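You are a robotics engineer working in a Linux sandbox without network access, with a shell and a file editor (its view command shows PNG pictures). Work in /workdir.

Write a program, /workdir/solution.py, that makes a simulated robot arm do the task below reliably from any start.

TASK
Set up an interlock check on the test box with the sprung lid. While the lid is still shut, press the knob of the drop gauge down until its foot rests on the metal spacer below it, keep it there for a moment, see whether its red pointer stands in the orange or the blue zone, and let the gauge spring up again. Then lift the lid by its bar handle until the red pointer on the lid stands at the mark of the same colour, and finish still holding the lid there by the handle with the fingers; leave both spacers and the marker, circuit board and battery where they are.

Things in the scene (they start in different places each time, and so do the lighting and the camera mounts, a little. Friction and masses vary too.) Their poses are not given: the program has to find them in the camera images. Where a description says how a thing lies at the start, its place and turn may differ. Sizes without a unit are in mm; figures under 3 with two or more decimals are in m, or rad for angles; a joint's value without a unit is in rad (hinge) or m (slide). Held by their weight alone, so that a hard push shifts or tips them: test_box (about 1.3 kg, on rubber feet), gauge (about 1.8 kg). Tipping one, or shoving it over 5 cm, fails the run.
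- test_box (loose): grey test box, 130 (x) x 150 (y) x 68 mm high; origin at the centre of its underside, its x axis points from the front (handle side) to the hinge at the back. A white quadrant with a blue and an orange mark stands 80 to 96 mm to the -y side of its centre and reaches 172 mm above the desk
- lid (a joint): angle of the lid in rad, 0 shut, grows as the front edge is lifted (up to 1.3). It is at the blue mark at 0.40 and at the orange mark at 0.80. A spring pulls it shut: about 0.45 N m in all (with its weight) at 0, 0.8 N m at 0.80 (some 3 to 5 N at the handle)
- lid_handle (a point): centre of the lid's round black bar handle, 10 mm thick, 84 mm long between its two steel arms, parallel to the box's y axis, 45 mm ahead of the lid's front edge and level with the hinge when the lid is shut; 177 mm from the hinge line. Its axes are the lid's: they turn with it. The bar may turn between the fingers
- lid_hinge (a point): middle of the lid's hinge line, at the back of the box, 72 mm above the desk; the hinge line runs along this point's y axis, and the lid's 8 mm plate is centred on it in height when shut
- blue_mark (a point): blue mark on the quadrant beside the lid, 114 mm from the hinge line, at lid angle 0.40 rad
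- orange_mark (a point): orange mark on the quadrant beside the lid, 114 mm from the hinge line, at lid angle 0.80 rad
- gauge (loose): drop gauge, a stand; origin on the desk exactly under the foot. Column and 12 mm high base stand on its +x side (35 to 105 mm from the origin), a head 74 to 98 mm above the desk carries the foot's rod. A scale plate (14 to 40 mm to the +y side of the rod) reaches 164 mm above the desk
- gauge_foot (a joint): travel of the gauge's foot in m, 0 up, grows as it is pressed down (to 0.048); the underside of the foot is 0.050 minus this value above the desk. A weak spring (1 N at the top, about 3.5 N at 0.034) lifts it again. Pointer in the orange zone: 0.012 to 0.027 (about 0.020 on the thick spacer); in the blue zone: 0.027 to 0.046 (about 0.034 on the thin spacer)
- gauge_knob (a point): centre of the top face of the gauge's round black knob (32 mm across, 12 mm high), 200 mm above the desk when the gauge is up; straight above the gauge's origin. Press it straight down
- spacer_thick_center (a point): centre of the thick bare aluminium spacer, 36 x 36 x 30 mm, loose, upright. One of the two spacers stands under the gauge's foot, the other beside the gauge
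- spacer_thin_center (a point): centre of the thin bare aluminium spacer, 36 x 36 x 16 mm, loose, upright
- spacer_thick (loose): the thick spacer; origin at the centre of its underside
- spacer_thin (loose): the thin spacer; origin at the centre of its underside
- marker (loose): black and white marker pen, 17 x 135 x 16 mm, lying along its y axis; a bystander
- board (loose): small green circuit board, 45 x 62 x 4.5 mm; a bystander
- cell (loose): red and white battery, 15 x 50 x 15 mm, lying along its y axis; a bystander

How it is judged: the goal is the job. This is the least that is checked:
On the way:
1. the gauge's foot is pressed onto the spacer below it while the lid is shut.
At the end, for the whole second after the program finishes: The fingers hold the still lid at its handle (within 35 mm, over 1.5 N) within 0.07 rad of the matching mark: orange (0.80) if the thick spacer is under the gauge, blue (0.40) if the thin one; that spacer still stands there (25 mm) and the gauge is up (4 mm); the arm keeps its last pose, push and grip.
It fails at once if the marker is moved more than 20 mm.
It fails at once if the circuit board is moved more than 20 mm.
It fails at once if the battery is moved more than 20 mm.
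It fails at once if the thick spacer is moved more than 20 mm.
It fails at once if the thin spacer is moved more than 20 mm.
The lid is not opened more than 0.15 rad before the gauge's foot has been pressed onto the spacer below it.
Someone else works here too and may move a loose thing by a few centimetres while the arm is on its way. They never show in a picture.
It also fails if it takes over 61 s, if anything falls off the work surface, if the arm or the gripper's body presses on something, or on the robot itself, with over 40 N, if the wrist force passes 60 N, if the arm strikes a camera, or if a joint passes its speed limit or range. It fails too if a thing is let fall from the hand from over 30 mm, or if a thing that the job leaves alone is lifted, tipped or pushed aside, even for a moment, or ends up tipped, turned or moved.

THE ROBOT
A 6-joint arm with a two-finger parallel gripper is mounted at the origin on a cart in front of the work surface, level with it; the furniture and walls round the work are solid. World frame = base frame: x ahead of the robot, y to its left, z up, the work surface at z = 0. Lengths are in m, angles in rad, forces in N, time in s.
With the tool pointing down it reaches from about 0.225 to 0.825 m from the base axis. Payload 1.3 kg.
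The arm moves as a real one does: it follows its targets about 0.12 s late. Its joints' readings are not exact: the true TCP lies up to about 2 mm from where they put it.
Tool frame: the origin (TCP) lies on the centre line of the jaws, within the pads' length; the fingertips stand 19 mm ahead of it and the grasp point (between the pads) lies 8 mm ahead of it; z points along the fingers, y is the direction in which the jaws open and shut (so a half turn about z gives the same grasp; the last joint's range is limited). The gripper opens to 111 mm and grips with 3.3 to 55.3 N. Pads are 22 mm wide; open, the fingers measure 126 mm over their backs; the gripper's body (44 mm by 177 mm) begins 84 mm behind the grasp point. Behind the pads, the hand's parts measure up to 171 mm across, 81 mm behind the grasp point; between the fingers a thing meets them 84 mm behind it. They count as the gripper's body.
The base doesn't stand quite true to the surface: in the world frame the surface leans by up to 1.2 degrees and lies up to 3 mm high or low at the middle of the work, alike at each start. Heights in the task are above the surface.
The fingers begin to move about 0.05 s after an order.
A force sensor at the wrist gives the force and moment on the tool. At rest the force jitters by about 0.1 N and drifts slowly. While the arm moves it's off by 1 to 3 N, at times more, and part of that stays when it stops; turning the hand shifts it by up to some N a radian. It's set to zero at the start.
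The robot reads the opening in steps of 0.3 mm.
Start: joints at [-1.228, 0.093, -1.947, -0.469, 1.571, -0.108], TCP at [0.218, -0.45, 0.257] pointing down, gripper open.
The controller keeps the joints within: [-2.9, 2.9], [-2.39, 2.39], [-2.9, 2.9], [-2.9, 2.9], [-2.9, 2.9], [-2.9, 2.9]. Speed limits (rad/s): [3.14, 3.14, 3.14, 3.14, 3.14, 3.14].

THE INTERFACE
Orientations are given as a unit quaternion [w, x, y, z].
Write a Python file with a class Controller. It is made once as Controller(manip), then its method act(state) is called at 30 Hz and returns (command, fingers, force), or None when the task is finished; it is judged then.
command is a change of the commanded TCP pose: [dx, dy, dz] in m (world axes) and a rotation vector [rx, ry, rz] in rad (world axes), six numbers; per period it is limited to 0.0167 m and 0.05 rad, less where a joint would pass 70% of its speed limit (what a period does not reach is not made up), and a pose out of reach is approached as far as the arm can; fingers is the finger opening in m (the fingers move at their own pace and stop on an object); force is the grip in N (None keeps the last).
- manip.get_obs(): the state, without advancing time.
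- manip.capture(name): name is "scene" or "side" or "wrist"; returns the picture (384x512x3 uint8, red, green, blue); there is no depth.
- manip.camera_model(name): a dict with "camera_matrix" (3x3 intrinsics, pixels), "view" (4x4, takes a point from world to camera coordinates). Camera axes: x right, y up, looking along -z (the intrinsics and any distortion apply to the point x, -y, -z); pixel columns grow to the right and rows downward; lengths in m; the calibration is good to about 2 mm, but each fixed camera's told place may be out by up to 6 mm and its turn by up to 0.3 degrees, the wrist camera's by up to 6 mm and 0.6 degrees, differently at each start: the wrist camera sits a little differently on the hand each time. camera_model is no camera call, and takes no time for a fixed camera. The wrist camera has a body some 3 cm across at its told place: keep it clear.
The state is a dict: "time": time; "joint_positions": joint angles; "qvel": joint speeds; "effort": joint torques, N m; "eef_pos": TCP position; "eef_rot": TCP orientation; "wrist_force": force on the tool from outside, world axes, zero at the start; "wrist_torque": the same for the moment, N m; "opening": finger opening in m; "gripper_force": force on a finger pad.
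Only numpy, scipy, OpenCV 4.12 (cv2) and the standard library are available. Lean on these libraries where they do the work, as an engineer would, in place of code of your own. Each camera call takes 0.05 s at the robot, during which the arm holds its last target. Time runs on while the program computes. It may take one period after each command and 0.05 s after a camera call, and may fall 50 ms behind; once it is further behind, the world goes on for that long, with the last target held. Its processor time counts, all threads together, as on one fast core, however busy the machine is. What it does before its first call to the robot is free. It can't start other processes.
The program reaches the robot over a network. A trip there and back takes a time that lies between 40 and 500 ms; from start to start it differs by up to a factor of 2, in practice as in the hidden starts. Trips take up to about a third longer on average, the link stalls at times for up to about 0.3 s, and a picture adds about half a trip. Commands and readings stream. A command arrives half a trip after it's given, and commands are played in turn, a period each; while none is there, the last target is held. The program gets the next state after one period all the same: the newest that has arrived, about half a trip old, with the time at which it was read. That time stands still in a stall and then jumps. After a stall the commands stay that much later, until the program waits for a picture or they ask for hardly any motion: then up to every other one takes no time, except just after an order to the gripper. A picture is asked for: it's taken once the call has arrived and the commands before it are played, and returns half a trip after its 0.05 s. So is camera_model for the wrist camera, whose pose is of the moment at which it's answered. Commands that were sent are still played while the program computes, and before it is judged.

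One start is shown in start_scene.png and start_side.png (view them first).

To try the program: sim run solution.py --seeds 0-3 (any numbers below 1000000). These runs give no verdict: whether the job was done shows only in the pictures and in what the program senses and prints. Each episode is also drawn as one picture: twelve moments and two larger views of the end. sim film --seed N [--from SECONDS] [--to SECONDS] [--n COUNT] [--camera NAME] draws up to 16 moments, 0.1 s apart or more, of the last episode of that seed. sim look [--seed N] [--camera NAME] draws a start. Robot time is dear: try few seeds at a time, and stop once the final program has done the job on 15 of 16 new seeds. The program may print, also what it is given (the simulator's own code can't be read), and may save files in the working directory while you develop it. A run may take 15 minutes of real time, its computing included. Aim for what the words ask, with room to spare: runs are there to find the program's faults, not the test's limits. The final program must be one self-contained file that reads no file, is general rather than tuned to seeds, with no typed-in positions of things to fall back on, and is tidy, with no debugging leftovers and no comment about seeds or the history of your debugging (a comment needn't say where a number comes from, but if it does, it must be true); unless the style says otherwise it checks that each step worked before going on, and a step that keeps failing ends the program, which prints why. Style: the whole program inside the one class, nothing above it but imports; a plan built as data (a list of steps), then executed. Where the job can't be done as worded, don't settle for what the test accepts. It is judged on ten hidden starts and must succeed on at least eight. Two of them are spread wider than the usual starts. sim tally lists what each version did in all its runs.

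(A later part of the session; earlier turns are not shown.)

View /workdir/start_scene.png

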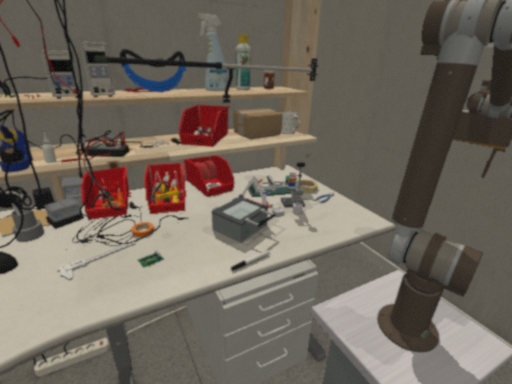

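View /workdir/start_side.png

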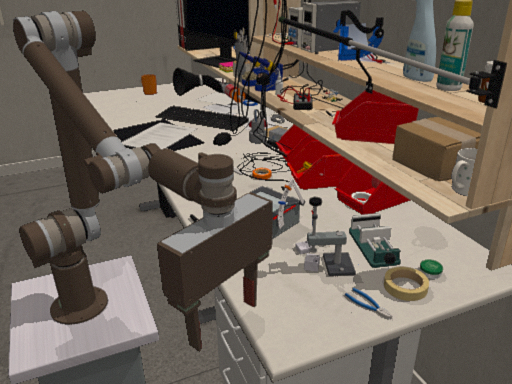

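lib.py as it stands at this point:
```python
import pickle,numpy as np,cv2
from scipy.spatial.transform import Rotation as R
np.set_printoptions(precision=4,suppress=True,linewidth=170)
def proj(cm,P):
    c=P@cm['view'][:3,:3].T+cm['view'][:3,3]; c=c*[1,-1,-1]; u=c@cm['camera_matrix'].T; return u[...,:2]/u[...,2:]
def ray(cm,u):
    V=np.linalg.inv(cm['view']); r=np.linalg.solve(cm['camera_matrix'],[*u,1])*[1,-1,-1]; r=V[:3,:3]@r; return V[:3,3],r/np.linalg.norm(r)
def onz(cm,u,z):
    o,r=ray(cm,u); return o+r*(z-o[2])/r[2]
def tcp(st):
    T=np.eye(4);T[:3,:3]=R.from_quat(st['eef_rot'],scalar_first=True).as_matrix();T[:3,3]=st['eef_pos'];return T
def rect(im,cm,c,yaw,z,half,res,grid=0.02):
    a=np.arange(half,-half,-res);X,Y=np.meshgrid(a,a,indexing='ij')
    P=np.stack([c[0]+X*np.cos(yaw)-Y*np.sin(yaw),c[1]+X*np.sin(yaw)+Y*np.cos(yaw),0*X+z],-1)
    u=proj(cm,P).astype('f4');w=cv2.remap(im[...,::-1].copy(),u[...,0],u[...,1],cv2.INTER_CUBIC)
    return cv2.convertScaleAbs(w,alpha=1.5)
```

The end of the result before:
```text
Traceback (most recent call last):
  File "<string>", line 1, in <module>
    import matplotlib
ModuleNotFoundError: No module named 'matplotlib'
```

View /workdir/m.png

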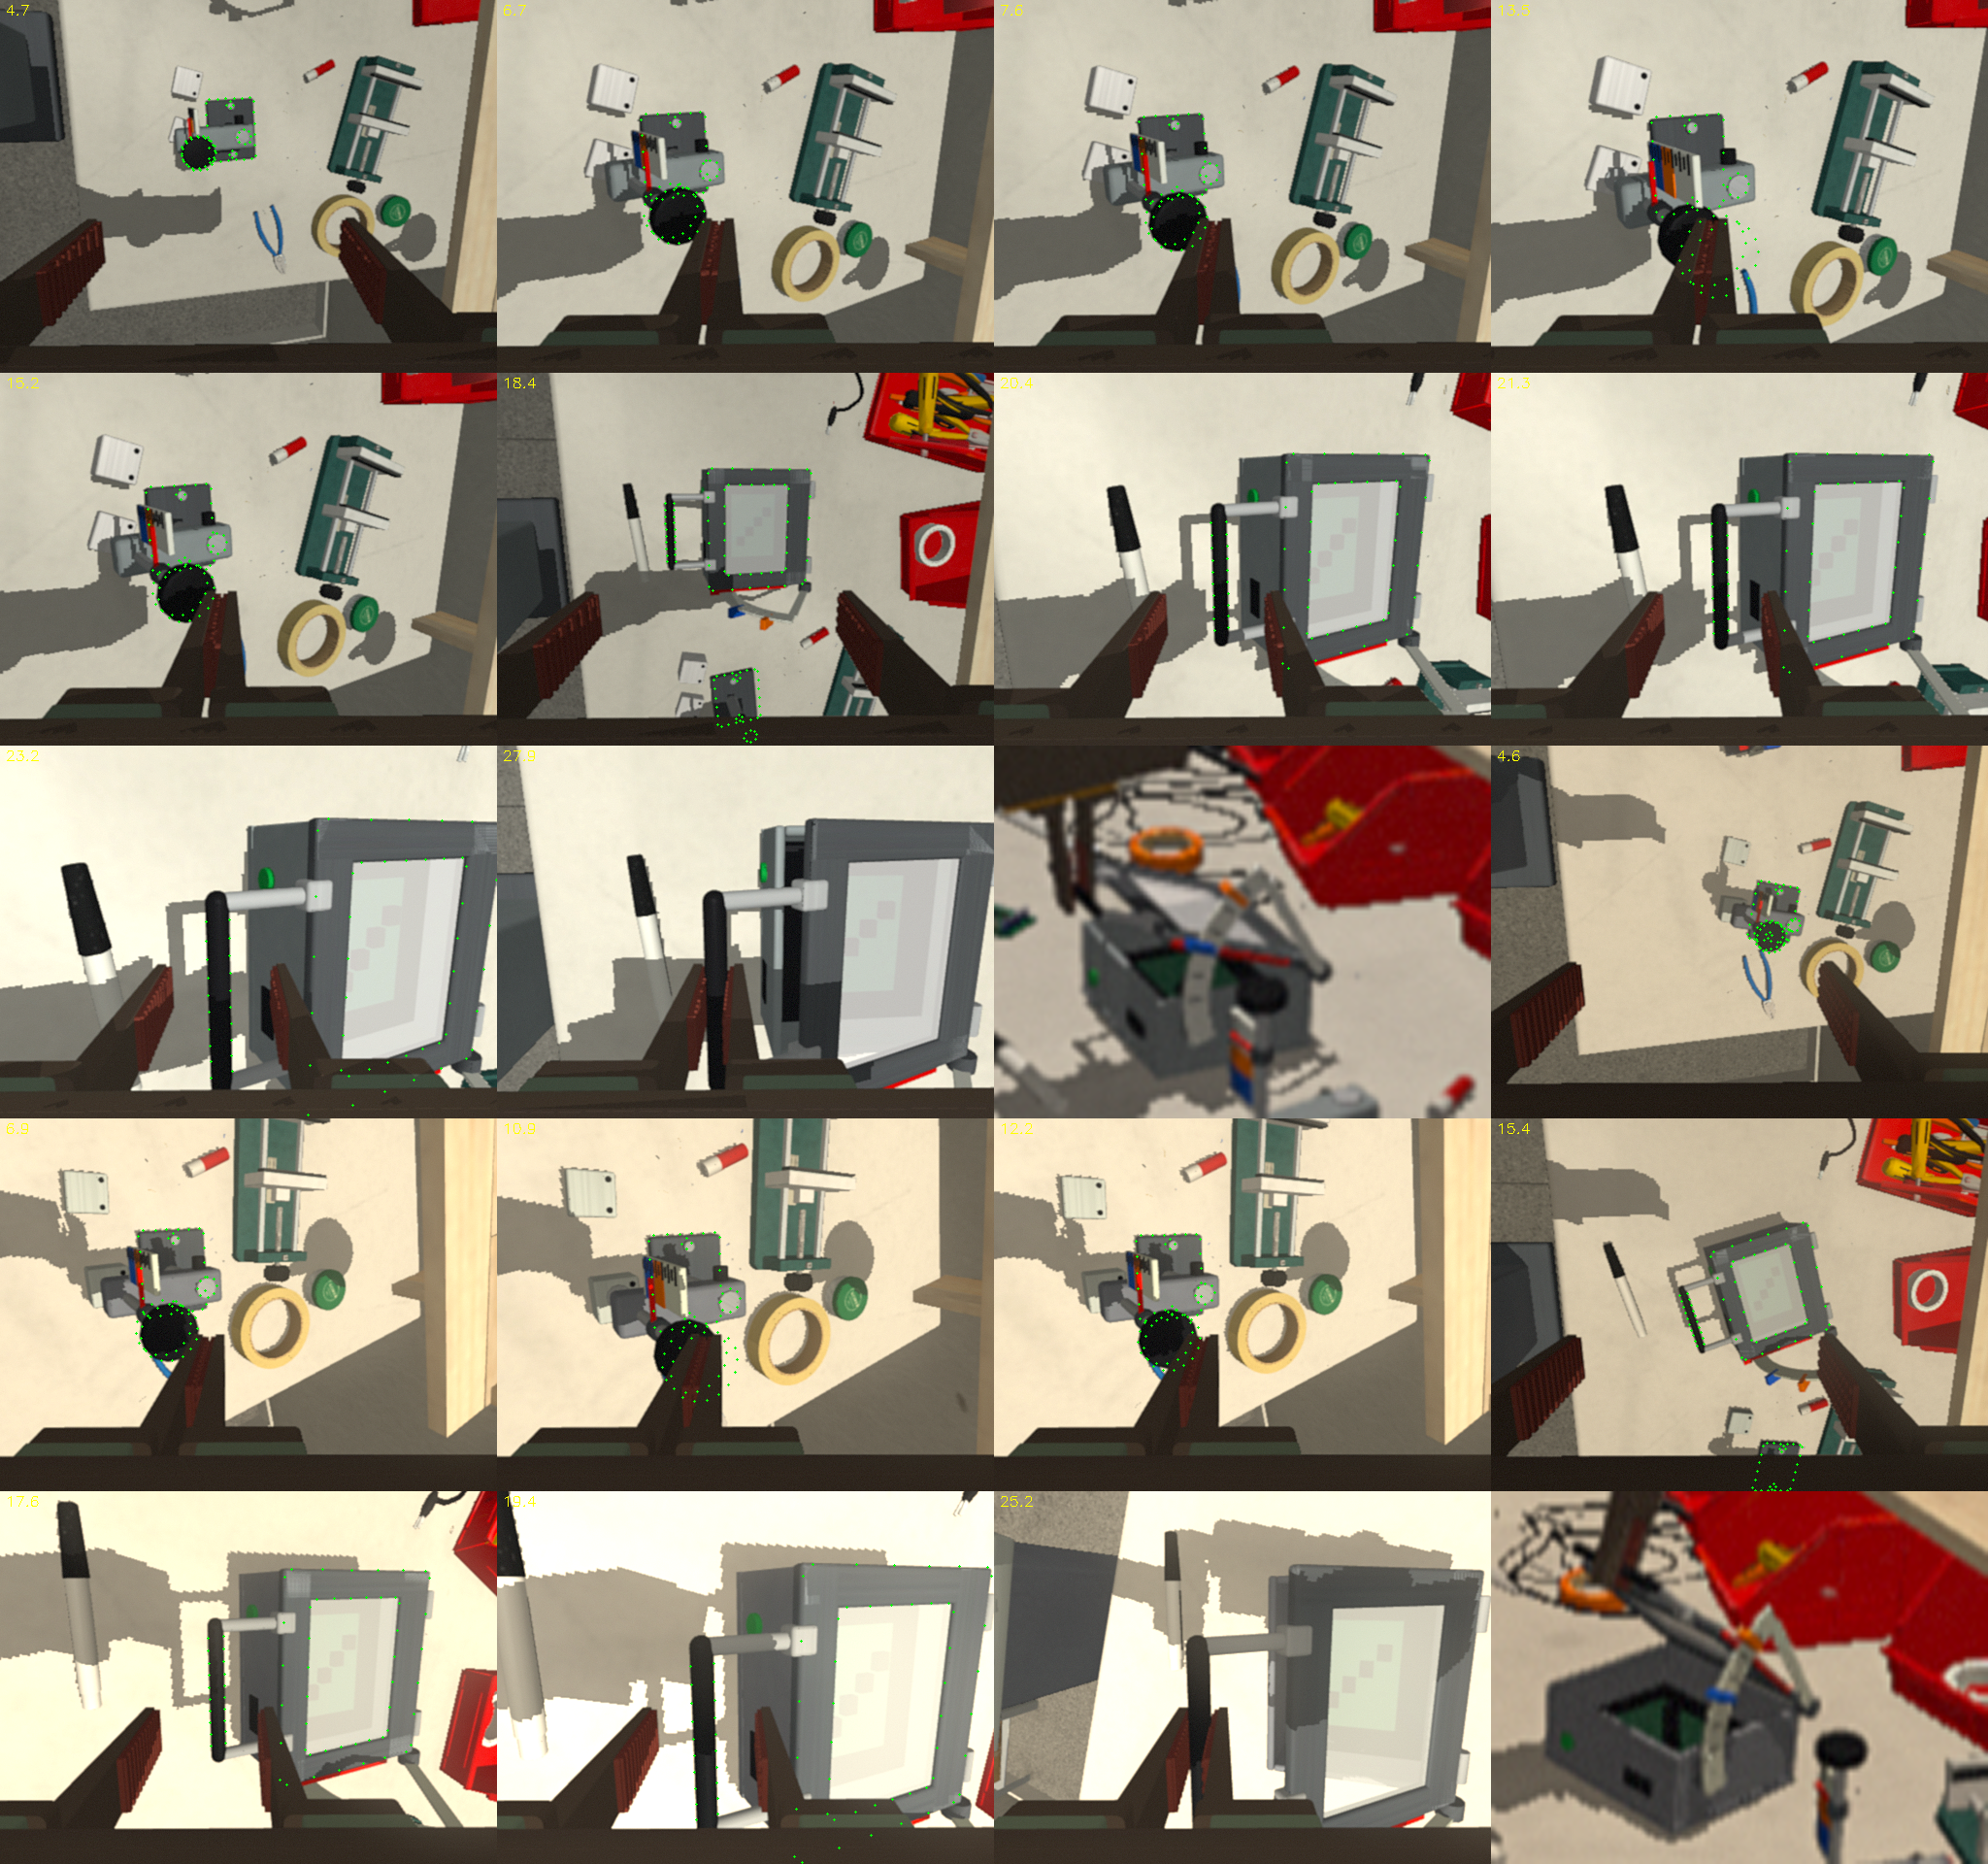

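```bash
cd /workdir; cat > tr.py <<'E'
import sys
from lib import *
d=pickle.load(open(sys.argv[1],'rb'));a,b,n=float(sys.argv[2]),float(sys.argv[3]),int(sys.argv[4])
for st,T,o,g in d['log'][::n]:
    if a<=st['time']<=b: print('%.2f'%st['time'],(st['eef_pos']*1e3).round(1),((st['eef_pos']-T[:3,3])*1e3).round(1),st['wrist_force'].round(1),st['wrist_torque'].round(2),round(st['opening']*1e3,1),round(st['gripper_force'],1))
E
python3 tr.py data/r_8e157a.pkl 6.5 12.3 3; echo;python3 tr.py data/r_8e157a.pkl 17.5 27 4; echo; python3 tr.py data/r_3f8016.pkl 7.5 14 4;python3 tr.py data/r_3f8016.pkl 23 29 5
```

```text
6.56 [ 560.5 -144.2  250.1] [-0.3 -2.3  0.8] [-1.4  3.8 -0.9] [0.11 0.31 0.06] 0.3 0.0
6.66 [ 560.7 -143.3  250. ] [-0.1 -1.4  0.7] [-1.6  3.7 -1. ] [0.11 0.33 0.06] 0.3 0.0
6.96 [ 560.9 -141.9  249.8] [0.1 0.  0.4] [-1.6  3.9 -0.9] [0.1  0.33 0.05] 0.3 0.0
7.06 [ 560.9 -141.8  249.7] [0.1 0.1 0.4] [-1.5  3.8 -1. ] [0.1  0.34 0.06] 0.3 0.0
7.16 [ 560.9 -141.8  249.7] [0.1 0.  2.8] [-1.5  3.8 -1. ] [0.11 0.32 0.06] 0.3 0.0
7.24 [ 560.9 -141.8  249.7] [ 0.2 -0.3  8.9] [-1.5  3.7 -1. ] [0.11 0.33 0.07] 0.3 0.0
7.35 [ 561.  -141.7  248.4] [ 0.4 -0.7 15.8] [-2.   3.5 -0.5] [0.1  0.31 0.05] 0.3 0.0
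7.45 [ 560.9 -141.5  243.9] [ 0.4 -1.  20.1] [-1.7  3.8 -0.4] [0.11 0.31 0.07] 0.3 0.0
7.56 [ 560.8 -141.1  236.2] [ 0.3 -1.1 20.2] [-1.9  3.5 -0.9] [0.11 0.32 0.06] 0.3 0.0
7.65 [ 560.6 -140.7  228.1] [ 0.2 -0.9 17.2] [-1.8  3.2 -0.8] [0.12 0.33 0.06] 0.3 0.0
7.76 [ 560.7 -140.4  220. ] [ 0.3 -0.8 10.2] [-2.9  3.3  1.5] [0.1  0.4  0.04] 0.3 0.8
7.86 [ 560.7 -140.4  213.9] [ 0.2 -0.8  4.7] [-2.4  3.4  0.5] [0.01 0.24 0.01] 0.3 0.9
7.94 [ 560.7 -140.4  211.5] [ 0.2 -0.8  2.9] [-2.   3.   1.1] [-0.02  0.23 -0.  ] 0.3 1.0
8.06 [ 560.7 -140.4  210.5] [ 0.2 -0.8  2.5] [-2.3  3.3  1.3] [-0.04  0.21 -0.01] 0.3 1.0
8.16 [ 560.7 -140.4  209.8] [ 0.2 -0.7  2.4] [-1.7  3.   1.3] [-0.07  0.17 -0.02] 0.3 1.0
8.26 [ 560.6 -140.4  209.1] [ 0.2 -0.7  2.3] [-1.8  2.8  1.3] [-0.11  0.14 -0.04] 0.3 1.1
8.36 [ 560.6 -140.4  208.4] [ 0.2 -0.7  2.2] [-1.7  2.5  1.3] [-0.13  0.1  -0.04] 0.3 1.1
8.45 [ 560.5 -140.3  207.7] [ 0.1 -0.7  2.1] [-1.5  2.5  1.3] [-0.16  0.08 -0.06] 0.3 1.1
8.54 [ 560.5 -140.4  207.1] [ 0.1 -0.7  2.1] [-1.7  2.5  1.3] [-0.19  0.07 -0.07] 0.3 1.1
8.65 [ 560.5 -140.3  206.4] [ 0.  -0.6  1.9] [-1.7  2.2  1.5] [-0.23  0.06 -0.09] 0.3 1.2
8.75 [ 560.4 -140.3  205.7] [ 0.  -0.6  1.9] [-1.5  2.1  1.6] [-0.24  0.07 -0.1 ] 0.3 1.2
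8.85 [ 560.4 -140.3  205. ] [-0.  -0.6  1.8] [-1.6  1.9  1.6] [-0.27  0.07 -0.12] 0.3 1.2
8.95 [ 560.5 -140.   204.4] [ 0.  -0.4  1.8] [-1.7  2.1  1.5] [-0.26  0.07 -0.11] 0.3 1.2
9.05 [ 560.5 -139.9  203.8] [ 0.  -0.2  1.7] [-1.5  2.   1.5] [-0.26  0.07 -0.12] 0.3 1.2
9.16 [ 560.5 -139.9  203.1] [ 0.  -0.2  1.7] [-1.6  1.8  1.8] [-0.26  0.07 -0.13] 0.3 1.2
9.25 [ 560.6 -139.9  202.8] [ 0.1 -0.2  2. ] [-1.6  1.9  2.1] [-0.28  0.05 -0.14] 0.3 1.4
9.35 [ 560.7 -140.   202.7] [ 0.3 -0.3  2.5] [-2.4  1.9  3.2] [-0.3   0.05 -0.14] 0.3 2.0
9.45 [ 560.8 -140.   202.7] [ 0.4 -0.3  3. ] [-3.7  2.3  4.7] [-0.28  0.13 -0.14] 0.3 2.7
9.56 [ 560.9 -140.   202.6] [ 0.5 -0.3  3.5] [-5.1  2.7  6.4] [-0.24  0.24 -0.13] 0.3 3.6
9.66 [ 560.9 -140.   202.5] [ 0.5 -0.3  3.7] [-6.6  3.   7.6] [-0.2   0.34 -0.13] 0.3 4.2
9.75 [ 561.  -140.   202.5] [ 0.6 -0.4  3.7] [-7.5  3.4  8.7] [-0.17  0.42 -0.12] 0.3 4.7
9.85 [ 561.2 -140.   202.5] [ 0.8 -0.3  3.6] [-7.4  3.4  8.8] [-0.17  0.35 -0.11] 0.3 4.8
9.95 [ 561.2 -140.   202.5] [ 0.8 -0.3  3.6] [-7.7  3.5  8.8] [-0.16  0.39 -0.11] 0.3 4.9
10.06 [ 561.2 -140.   202.5] [ 0.7 -0.3  3.6] [-7.6  3.4  8.8] [-0.16  0.39 -0.11] 0.3 4.9
10.15 [ 561.2 -139.9  202.4] [ 0.8 -0.3  3.5] [-7.6  3.5  8.8] [-0.16  0.39 -0.1 ] 0.3 4.9
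10.25 [ 561.2 -140.   202.5] [ 0.8 -0.3  3.5] [-7.6  3.4  8.8] [-0.17  0.39 -0.1 ] 0.3 4.9
10.36 [ 561.2 -140.   202.5] [ 0.8 -0.3  3.5] [-7.6  3.5  8.8] [-0.17  0.39 -0.11] 0.3 4.9
10.45 [ 561.2 -139.9  202.5] [ 0.8 -0.3  3.5] [-7.6  3.5  8.8] [-0.16  0.39 -0.12] 0.3 4.9
10.54 [ 561.2 -140.   202.5] [ 0.8 -0.3  3.5] [-7.6  3.4  8.8] [-0.17  0.38 -0.11] 0.3 4.9
10.86 [ 561.2 -140.   202.5] [ 0.8 -0.3  3.1] [-7.5  3.4  8.8] [-0.16  0.38 -0.11] 0.3 4.9
10.96 [ 561.2 -139.9  202.5] [ 0.8 -0.3 -1.2] [-7.5  3.5  8.8] [-0.17  0.39 -0.1 ] 0.3 4.9
11.06 [ 561.2 -140.   202.5] [ 0.8 -0.3 -9.2] [-7.6  3.4  8.8] [-0.16  0.38 -0.12] 0.3 4.9
11.16 [ 561.  -139.9  202.4] [  0.6  -0.2 -19.2] [-4.7  2.4  8.8] [-0.33 -0.15 -0.13] 0.3 5.0
11.26 [ 559.3 -139.4  202.8] [ -1.1   0.3 -29.2] [-1.   1.6  3.1] [-0.37 -0.14 -0.15] 0.3 1.9
11.36 [ 557.6 -138.2  206.9] [ -2.8   1.5 -33.9] [-1.1  2.6  0.2] [-0.19  0.11 -0.08] 0.3 0.9
11.47 [ 558.2 -137.7  218.3] [ -2.2   2.  -28.3] [-0.6  2.4 -0. ] [-0.12  0.08 -0.04] 0.3 0.6
11.57 [ 557.9 -135.9  226.1] [ -2.5   3.8 -21.8] [-1.9  3.7 -1.3] [0.1  0.33 0.06] 0.3 0.0
11.66 [ 558.3 -136.2  234. ] [ -2.1   3.5 -13.8] [-2.   3.1 -1. ] [0.09 0.32 0.05] 0.3 0.0
11.77 [ 559.6 -137.   242. ] [-0.8  2.7 -5.9] [-1.6  3.8 -0.6] [0.09 0.3  0.06] 0.3 0.0
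11.87 [ 559.9 -137.5  244.3] [-0.5  2.2 -3.5] [-1.9  3.6 -0.9] [0.1  0.32 0.06] 0.3 0.0
11.96 [ 560.2 -137.8  245.7] [-0.2  1.9 -2.2] [-1.5  3.5 -0.9] [0.11 0.33 0.06] 0.3 0.0
12.26 [ 560.7 -138.2  247.5] [ 0.  -0.  -2.7] [-1.7  3.8 -1. ] [0.1  0.32 0.05] 0.3 0.0

17.56 [463.7 120.8 139.4] [-0.1 -0.   0.1] [-2.3  3.3 -0.9] [-0.03  0.27  0.04] 45.9 0.0
17.69 [463.5 120.8 139.3] [-1.7 -0.5  3.2] [-2.3  3.4 -1. ] [-0.03  0.26  0.05] 45.9 0.0
17.82 [463.7 120.8 138.5] [-4.5 -1.2  9.1] [-2.4  3.4 -0.7] [-0.03  0.27  0.04] 45.9 0.0
17.96 [464.1 120.9 133.7] [-8.1 -2.2 13.2] [-2.4  3.4 -0.9] [-0.03  0.26  0.05] 45.9 0.0
18.09 [466.6 121.2 126.1] [-10.2  -3.2  16.1] [-2.1  2.9 -0.6] [-0.03  0.27  0.04] 45.9 0.0
18.23 [472.  121.8 117.5] [-9.7 -3.9 18.3] [-2.6  3.  -0.4] [-0.03  0.26  0.05] 45.9 0.0
18.36 [476.9 122.9 107.2] [-9.4 -4.  18.1] [-2.4  3.2 -0.7] [-0.03  0.26  0.04] 45.9 0.0
18.48 [481.4 124.1  97.1] [-8.6 -3.9 16.6] [-2.7  3.2 -0.5] [-0.03  0.27  0.05] 45.9 0.0
18.62 [486.2 125.5  86.7] [-6.4 -3.2 12. ] [-2.6  2.9 -1. ] [-0.03  0.26  0.04] 45.9 0.0
18.76 [490.  127.1  78.9] [-3.6 -1.8  6.4] [-2.3  3.2 -0.7] [-0.03  0.26  0.04] 45.9 0.0
18.88 [492.3 128.3  74.1] [-1.4 -0.6  1.6] [-2.4  3.  -0.7] [-0.03  0.27  0.04] 45.9 0.0
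19.02 [493.2 128.9  72.4] [-0.5 -0.  -0.1] [-2.4  3.  -0.8] [-0.03  0.26  0.04] 45.9 0.0
19.15 [493.3 129.1  72.3] [-0.3  0.2 -0.2] [-2.4  2.9 -0.9] [-0.04  0.27  0.05] 45.9 0.0
19.49 [493.3 129.1  72.3] [-0.3  0.3 -0.5] [-2.3  2.9 -0.7] [-0.03  0.26  0.04] 45.9 0.0
19.62 [493.3 129.1  72.3] [-0.2  0.4 -1.5] [-2.4  3.  -0.8] [-0.02  0.27  0.04] 45.9 0.0
19.75 [493.3 129.1  72.3] [-0.3  0.4 -1.5] [-2.4  2.9 -0.8] [-0.03  0.26  0.04] 45.9 0.0
19.89 [493.1 129.1  71.9] [-0.5  0.4 -2. ] [-2.4  3.1 -1. ] [-0.04  0.27  0.05] 45.9 0.0
20.02 [492.9 129.2  71.6] [-0.6  0.5 -2.3] [-2.4  3.1 -1. ] [-0.03  0.27  0.04] 45.9 0.0
20.16 [492.8 129.2  71.5] [-0.7  0.5 -2.4] [-2.4  3.2 -1.1] [-0.04  0.28  0.05] 45.9 0.0
20.28 [493.1 129.3  72.6] [-0.4  0.6 -1.3] [-2.6  3.1 -1. ] [-0.03  0.27  0.05] 43.4 0.0
20.42 [493.2 129.4  73.2] [-0.3  0.7 -0.6] [-2.4  3.3 -1.1] [-0.04  0.27  0.04] 24.8 0.0
20.56 [493.4 129.4  73.6] [-0.1  0.7 -0.2] [-1.6  3.3 -1.2] [-0.01  0.14  0.04] 9.6 5.0
20.68 [493.4 129.4  73.7] [-0.1  0.7 -0.2] [-1.3  3.3 -1.5] [-0.    0.15  0.04] 9.6 5.0
20.82 [493.4 129.4  73.7] [-0.1  0.7 -0.2] [-1.1  3.3 -1.7] [-0.    0.14  0.04] 9.3 30.0
20.96 [493.4 129.4  73.7] [-0.1  0.7 -0.2] [-1.1  3.4 -1.9] [-0.01  0.14  0.05] 9.3 30.0
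21.08 [493.4 129.4  73.7] [-0.1  0.7 -0.3] [-1.2  3.5 -1.9] [0.03 0.16 0.07] 9.3 30.0
21.22 [493.4 129.4  73.7] [-0.1  0.7 -1.5] [-1.2  3.6 -1.9] [0.02 0.18 0.07] 9.3 30.0
21.35 [493.4 129.4  73.9] [-0.3  0.7 -3.8] [ 1.4  4.2 -3.3] [ 0.08 -0.2   0.05] 9.3 30.0
21.48 [492.5 129.1  74.6] [-1.4  0.4 -6.4] [ 1.4  4.4 -3.6] [ 0.09 -0.25  0.06] 9.3 30.0
21.62 [492.4 129.1  77.1] [-1.7  0.3 -8.4] [ 1.   4.2 -3.6] [ 0.08 -0.2   0.07] 9.3 30.0
21.76 [492.6 129.2  80.7] [-2.1  0.3 -9.9] [ 1.3  4.5 -3.5] [ 0.07 -0.22  0.07] 9.3 30.0
21.88 [492.8 129.3  84.8] [ -2.6   0.2 -11.7] [ 1.1  4.8 -3.7] [ 0.15 -0.26  0.09] 9.3 30.0
22.02 [493.1 129.3  90.1] [ -3.4  -0.1 -12.9] [ 1.   4.7 -4. ] [ 0.12 -0.25  0.08] 9.3 30.0
22.15 [493.5 129.5  95.4] [ -4.4  -0.3 -14.6] [ 1.2  4.9 -4.2] [ 0.13 -0.29  0.07] 9.3 30.0
22.28 [494.2 129.7 101.6] [ -5.4  -0.6 -15.7] [ 1.2  4.6 -3.7] [ 0.14 -0.31  0.07] 9.3 30.0
22.42 [495.3 130.  108.2] [ -6.5  -0.9 -16.7] [ 1.   4.4 -4.4] [ 0.14 -0.35  0.06] 9.3 30.0
22.56 [496.9 130.5 115.6] [ -7.5  -1.  -17. ] [ 1.2  4.8 -4.2] [ 0.14 -0.4   0.05] 9.3 30.0
22.69 [498.8 131.1 122.8] [ -8.6  -1.3 -17.6] [ 1.1  4.1 -4.1] [ 0.17 -0.44  0.05] 9.3 30.0
22.82 [501.  131.9 130. ] [ -9.7  -1.4 -17.9] [ 0.8  4.6 -4.3] [ 0.17 -0.46  0.03] 9.3 30.0
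22.96 [503.6 132.7 137.1] [-10.7  -1.5 -18.2] [ 0.2  4.7 -4. ] [ 0.17 -0.43  0.02] 9.3 30.0
23.08 [506.3 133.6 143.7] [-11.9  -1.8 -18.6] [-0.5  4.8 -4.7] [ 0.15 -0.39  0.01] 9.3 30.0
23.23 [509.6 134.6 150.9] [-12.6  -1.8 -18. ] [-1.1  3.9 -4. ] [ 0.12 -0.29  0.02] 9.3 30.0
23.36 [513.8 135.9 159.5] [-12.6  -1.7 -15.6] [ 0.3  4.3 -5.5] [ 0.2  -0.7   0.02] 9.3 30.0
23.49 [517.7 136.3 168.6] [-12.7  -2.3 -12.1] [ 0.6  3.6 -6.9] [ 0.17 -0.66  0.06] 9.3 30.0
23.62 [521.2 137.3 174.3] [-13.1  -2.4 -11.3] [ 0.5  4.  -6.8] [ 0.19 -0.73  0.05] 9.3 30.0
23.76 [525.3 138.6 180. ] [-12.8  -2.2 -10. ] [ 0.2  4.2 -6.8] [ 0.18 -0.73  0.05] 9.3 30.0
23.88 [528.7 139.6 184.5] [-12.6  -2.   -9.2] [-0.4  4.5 -6.9] [ 0.18 -0.68  0.03] 9.3 30.0
24.02 [532.2 140.7 188.6] [-11.9  -1.7  -8. ] [-0.5  4.6 -7.1] [ 0.2  -0.73  0.03] 9.3 30.0
24.16 [535.7 141.6 192.3] [-10.6  -1.4  -6.5] [-0.7  4.3 -6.8] [ 0.21 -0.81  0.03] 9.3 30.0
24.28 [538.2 142.3 194.9] [-9.5 -1.1 -5.4] [-0.1  4.  -7.2] [ 0.22 -0.86  0.04] 9.3 30.0
24.42 [541.8 142.8 197.5] [-6.6 -0.7 -3.5] [-0.4  4.3 -7.7] [ 0.27 -0.83  0.04] 9.3 30.0
24.55 [545.  143.6 199.3] [-3.4 -0.  -1.7] [-0.5  4.2 -7.6] [ 0.3  -0.75  0.03] 9.3 30.0
24.69 [546.7 144.  200. ] [-1.7  0.4 -1. ] [-0.8  4.4 -7.6] [ 0.3  -0.72  0.03] 9.3 30.0
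24.82 [547.2 144.1 200.2] [-1.2  0.5 -0.8] [-1.   4.4 -7.5] [ 0.31 -0.7   0.02] 9.3 30.0
25.16 [547.7 144.3 200.4] [-0.7  0.7 -0.5] [-0.8  4.3 -7.7] [ 0.32 -0.7   0.01] 9.3 30.0

7.58 [473.  -97.4 244.7] [0.1 0.  0.1] [-1.6 -4.7 -1.6] [-0.15  0.39 -0.05] 0.3 0.0
7.70 [473.  -97.3 244.7] [0.1 0.1 0.1] [-1.6 -4.7 -1.5] [-0.14  0.38 -0.05] 0.3 0.0
7.84 [473.  -97.3 244.7] [-0.   0.2  2.4] [-1.5 -4.7 -1.5] [-0.14  0.39 -0.05] 0.3 0.0
7.97 [473.1 -97.3 244.7] [-0.4  0.5 11. ] [-1.6 -4.7 -1.8] [-0.14  0.4  -0.04] 0.3 0.0
8.10 [473.3 -97.4 242.3] [-0.6  0.9 19.8] [-1.5 -4.5 -1.1] [-0.14  0.38 -0.05] 0.3 0.0
8.23 [473.6 -97.5 233.8] [-0.7  1.1 21.7] [-1.9 -4.8 -0.9] [-0.16  0.39 -0.05] 0.3 0.0
8.37 [474.1 -97.5 222.7] [-0.5  1.4 16.2] [-1.9 -5.4 -1.6] [-0.15  0.39 -0.05] 0.3 0.0
8.50 [474.6 -97.6 213. ] [0.1 1.3 7.3] [-3.2 -4.6  0. ] [-0.14  0.48 -0.04] 0.3 0.9
8.63 [474.8 -97.6 207.3] [0.2 1.2 2.3] [-3.8 -5.4  0. ] [-0.19  0.58 -0.07] 0.3 1.1
8.77 [474.9 -97.7 206.2] [0.4 1.2 2.1] [-3.7 -4.7  0.6] [-0.13  0.55 -0.04] 0.3 1.1
8.90 [474.9 -97.8 205.4] [0.4 1.1 2.1] [-3.8 -4.3  0.7] [-0.06  0.53  0.  ] 0.3 1.1
9.03 [474.9 -97.8 204.6] [0.3 1.  2. ] [-3.7 -4.1  1.1] [0.   0.51 0.04] 0.3 1.2
9.17 [474.9 -97.8 203.7] [0.4 1.  2. ] [-3.6 -4.   0.9] [-0.    0.5   0.04] 0.3 1.2
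9.31 [474.9 -97.8 202.8] [0.4 1.  1.9] [-3.6 -4.2  1. ] [-0.01  0.48  0.03] 0.3 1.2
9.43 [474.9 -97.8 202. ] [0.4 1.  1.9] [-3.4 -3.9  1.1] [-0.    0.45  0.04] 0.3 1.2
9.57 [474.9 -97.8 201.3] [0.4 1.  1.7] [-3.3 -4.1  1.1] [-0.    0.43  0.04] 0.3 1.3
9.70 [475.  -97.8 200.7] [0.4 1.  2. ] [-3.3 -4.2  1.1] [-0.01  0.42  0.03] 0.3 1.3
9.83 [474.9 -97.8 200. ] [0.4 1.  2. ] [-3.1 -4.2  1.2] [-0.01  0.39  0.02] 0.3 1.3
9.97 [474.9 -97.8 199.2] [0.4 1.  2. ] [-3.4 -4.2  1.1] [-0.03  0.38  0.02] 0.3 1.3
10.11 [474.9 -97.9 198.4] [0.4 0.9 2. ] [-3.2 -4.1  1.4] [-0.02  0.38  0.03] 0.3 1.3
10.24 [474.9 -97.9 197.6] [0.4 0.9 2.1] [-3.2 -4.   1.4] [-0.02  0.37  0.03] 0.3 1.4
10.38 [474.9 -97.9 196.8] [0.4 0.9 2.1] [-3.1 -4.2  1.4] [-0.02  0.37  0.03] 0.3 1.4
10.51 [475.  -98.  196.1] [0.4 0.9 2.1] [-3.  -4.   1.4] [-0.01  0.36  0.04] 0.3 1.4
10.64 [474.9 -97.9 195.2] [0.4 0.9 2.1] [-2.9 -4.3  1.4] [-0.05  0.33  0.02] 0.3 1.4
10.76 [474.9 -97.9 194.5] [0.4 0.9 2.1] [-3.  -4.2  1.7] [-0.02  0.31  0.02] 0.3 1.5
10.91 [474.9 -97.9 193.6] [0.4 0.9 2. ] [-2.5 -3.9  1.6] [0.03 0.27 0.05] 0.3 1.5
11.04 [474.9 -98.  192.8] [0.4 0.9 2. ] [-2.4 -3.5  1.6] [0.07 0.23 0.08] 0.3 1.5
11.17 [474.9 -98.  192. ] [0.3 0.8 2.1] [-2.6 -3.2  1.4] [0.12 0.21 0.1 ] 0.3 1.5
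11.30 [474.9 -98.1 191.2] [0.3 0.8 2.1] [-2.5 -3.2  1.6] [0.16 0.19 0.14] 0.3 1.6
11.43 [474.9 -98.1 190.4] [0.3 0.7 2.1] [-2.1 -2.8  1.4] [0.19 0.15 0.14] 0.3 1.6
11.57 [474.8 -98.5 189.7] [0.3 0.3 2.1] [-2.  -2.9  1.6] [0.16 0.11 0.14] 0.3 1.6
11.71 [474.8 -98.6 188.7] [0.2 0.3 2. ] [-1.8 -2.9  1.8] [0.18 0.08 0.14] 0.3 1.6
11.84 [474.8 -98.6 187.9] [0.2 0.3 2. ] [-1.7 -3.   1.8] [0.2  0.06 0.16] 0.3 1.7
11.97 [474.8 -98.6 187.3] [0.3 0.2 2.1] [-1.6 -3.   2.1] [0.2  0.03 0.16] 0.3 1.9
12.11 [475.  -98.7 187.2] [0.4 0.1 2.8] [-3.4 -2.6  4.4] [0.26 0.11 0.18] 0.3 3.0
12.23 [475.1 -98.9 187.1] [ 0.6 -0.   3.5] [-4.8 -2.4  6.2] [0.27 0.17 0.2 ] 0.3 3.9
12.37 [475.3 -99.3 187.1] [ 0.8 -0.4  3.5] [-5.6 -2.5  7.5] [0.24 0.17 0.2 ] 0.3 4.6
12.51 [475.6 -99.6 187. ] [ 1.  -0.8  3.5] [-5.8 -2.6  8.5] [0.21 0.11 0.19] 0.3 5.1
12.63 [475.7 -99.7 187. ] [ 1.1 -0.9  3.4] [-5.9 -2.7  8.8] [0.22 0.12 0.19] 0.3 5.1
12.77 [475.7 -99.7 187. ] [ 1.1 -0.9  3.4] [-5.8 -2.8  8.7] [0.23 0.11 0.19] 0.3 5.1
12.90 [475.7 -99.7 187. ] [ 1.1 -0.8  3.3] [-5.8 -2.6  8.7] [0.23 0.12 0.19] 0.3 5.1
13.03 [475.7 -99.7 187. ] [ 1.1 -0.9  3.3] [-5.8 -2.7  8.7] [0.23 0.11 0.19] 0.3 5.1
13.18 [475.7 -99.7 187. ] [ 1.1 -0.9  3.2] [-5.8 -2.7  8.6] [0.23 0.11 0.19] 0.3 5.1
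13.53 [475.7 -99.7 187. ] [ 1.1 -0.9  2.9] [-5.8 -2.8  8.7] [0.23 0.12 0.19] 0.3 5.1
13.66 [475.7 -99.7 187. ] [ 1.1 -0.9 -2.7] [-5.8 -2.7  8.7] [0.23 0.11 0.19] 0.3 5.1
13.79 [475.7 -99.7 187. ] [  1.1  -0.9 -13.5] [-6.2 -2.9  9.8] [0.21 0.04 0.17] 0.3 5.7
13.93 [473.5 -99.8 187.3] [ -1.1  -1.  -26.7] [-1.2 -4.7  2.9] [-0.1  -0.2  -0.01] 0.3 2.2
23.30 [458.6 186.5  71.2] [ 0.6 -0.1 -1.5] [-1.9 -4.6 -1.4] [-0.13  0.34 -0.03] 45.9 0.0
23.46 [458.6 186.5  71.2] [ 0.7 -0.2 -2.1] [-1.9 -4.6 -1.3] [-0.12  0.34 -0.03] 45.9 0.0
23.62 [458.2 186.3  70.3] [ 0.2 -0.4 -3. ] [-1.9 -4.8 -1.7] [-0.14  0.35 -0.03] 45.9 0.0
23.79 [458.5 186.5  71.8] [ 0.6 -0.3 -1.5] [-1.8 -4.6 -1.4] [-0.13  0.34 -0.03] 45.9 0.0
23.96 [458.7 186.5  73.1] [ 0.8 -0.2 -0.2] [-1.7 -4.6 -1.6] [-0.12  0.35 -0.03] 45.9 0.0
24.06 [458.8 186.6  73.5] [ 0.9 -0.1  0.2] [-1.9 -4.7 -1.8] [-0.14  0.34 -0.03] 37.2 0.0
24.06 [458.8 186.6  73.5] [ 0.9 -0.1  0.2] [-1.9 -4.7 -1.8] [-0.14  0.34 -0.03] 37.2 0.0
24.47 [458.1 186.8  73.2] [ 0.2  0.1 -0.1] [-3.4 -5.  -1.5] [-0.17  0.62 -0.04] 9.6 5.0
24.63 [458.1 186.8  73.3] [ 0.2  0.1 -0. ] [-2.3 -4.4 -1.8] [-0.09  0.45 -0.01] 9.3 30.2
24.80 [458.1 186.8  73.3] [ 0.2  0.  -0. ] [-2.2 -4.1 -1.8] [-0.05  0.45  0.02] 9.3 30.0
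24.96 [458.1 186.7  73.3] [ 0.2  0.  -0.2] [-2.4 -4.1 -1.9] [-0.03  0.46  0.02] 9.3 30.0
25.13 [458.1 186.7  73.3] [ 0.1  0.  -2.2] [-1.4 -3.8 -2.1] [0.02 0.32 0.05] 9.3 30.0
25.30 [458.1 186.7  73.4] [-0.1 -0.  -6.1] [ 0.9 -3.2 -3.3] [0.14 0.02 0.11] 9.3 30.0
25.47 [456.8 185.8  74.7] [ -1.7  -0.9 -10.4] [ 2.1 -4.3 -4. ] [-0.02 -0.13  0.07] 9.3 30.0
25.63 [456.  186.   78.3] [ -3.3  -0.7 -13.5] [ 1.5 -5.  -4.2] [-0.09 -0.1  -0.01] 9.3 30.0
25.79 [456.3 186.1  83.5] [ -4.1  -0.7 -15.8] [ 1.7 -4.7 -4.4] [-0.07 -0.17  0.02] 9.3 30.0
25.96 [456.6 186.2  89.7] [ -5.4  -0.6 -17.4] [ 1.4 -4.9 -4.1] [-0.07 -0.17  0.02] 9.3 30.0
26.13 [457.4 186.3  97.1] [ -6.5  -0.5 -17.9] [ 1.6 -4.8 -4.8] [-0.04 -0.22  0.02] 9.3 30.0
26.29 [458.4 186.4 104.2] [ -7.6  -0.4 -18.3] [ 1.1 -4.3 -4.8] [-0.02 -0.26  0.04] 9.3 30.0
26.47 [460.  186.5 112. ] [ -8.3  -0.3 -17.2] [ 1.3 -4.5 -4.7] [-0.01 -0.32  0.04] 9.3 30.0
26.62 [461.6 186.5 118.7] [ -8.8  -0.3 -16.2] [ 0.5 -4.1 -4.8] [ 0.01 -0.35  0.04] 9.3 30.0
26.79 [463.5 186.6 125.1] [ -8.7  -0.2 -14.1] [ 0.3 -4.2 -5. ] [ 0.02 -0.39  0.04] 9.3 30.0
26.92 [465.  186.6 129.3] [ -8.4  -0.1 -12.5] [ 0.5 -3.9 -5.1] [ 0.02 -0.41  0.05] 9.3 30.0
27.12 [467.  186.7 134.8] [-6.7 -0.1 -7.8] [ 0.4 -4.1 -5.1] [ 0.02 -0.43  0.05] 9.3 30.0
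27.29 [467.9 186.7 136.8] [-5.8 -0.  -5.8] [-3.1 -4.9 -4.3] [-0.16  0.2   0.04] 9.3 30.0
27.46 [471.1 186.7 140.3] [-2.6 -0.1 -2.3] [-3.3 -5.  -3.7] [-0.19  0.32  0.04] 9.3 30.0
27.62 [472.4 186.6 141.4] [-1.3 -0.1 -1.2] [-3.6 -5.  -3.9] [-0.2   0.38  0.05] 9.3 30.0
```

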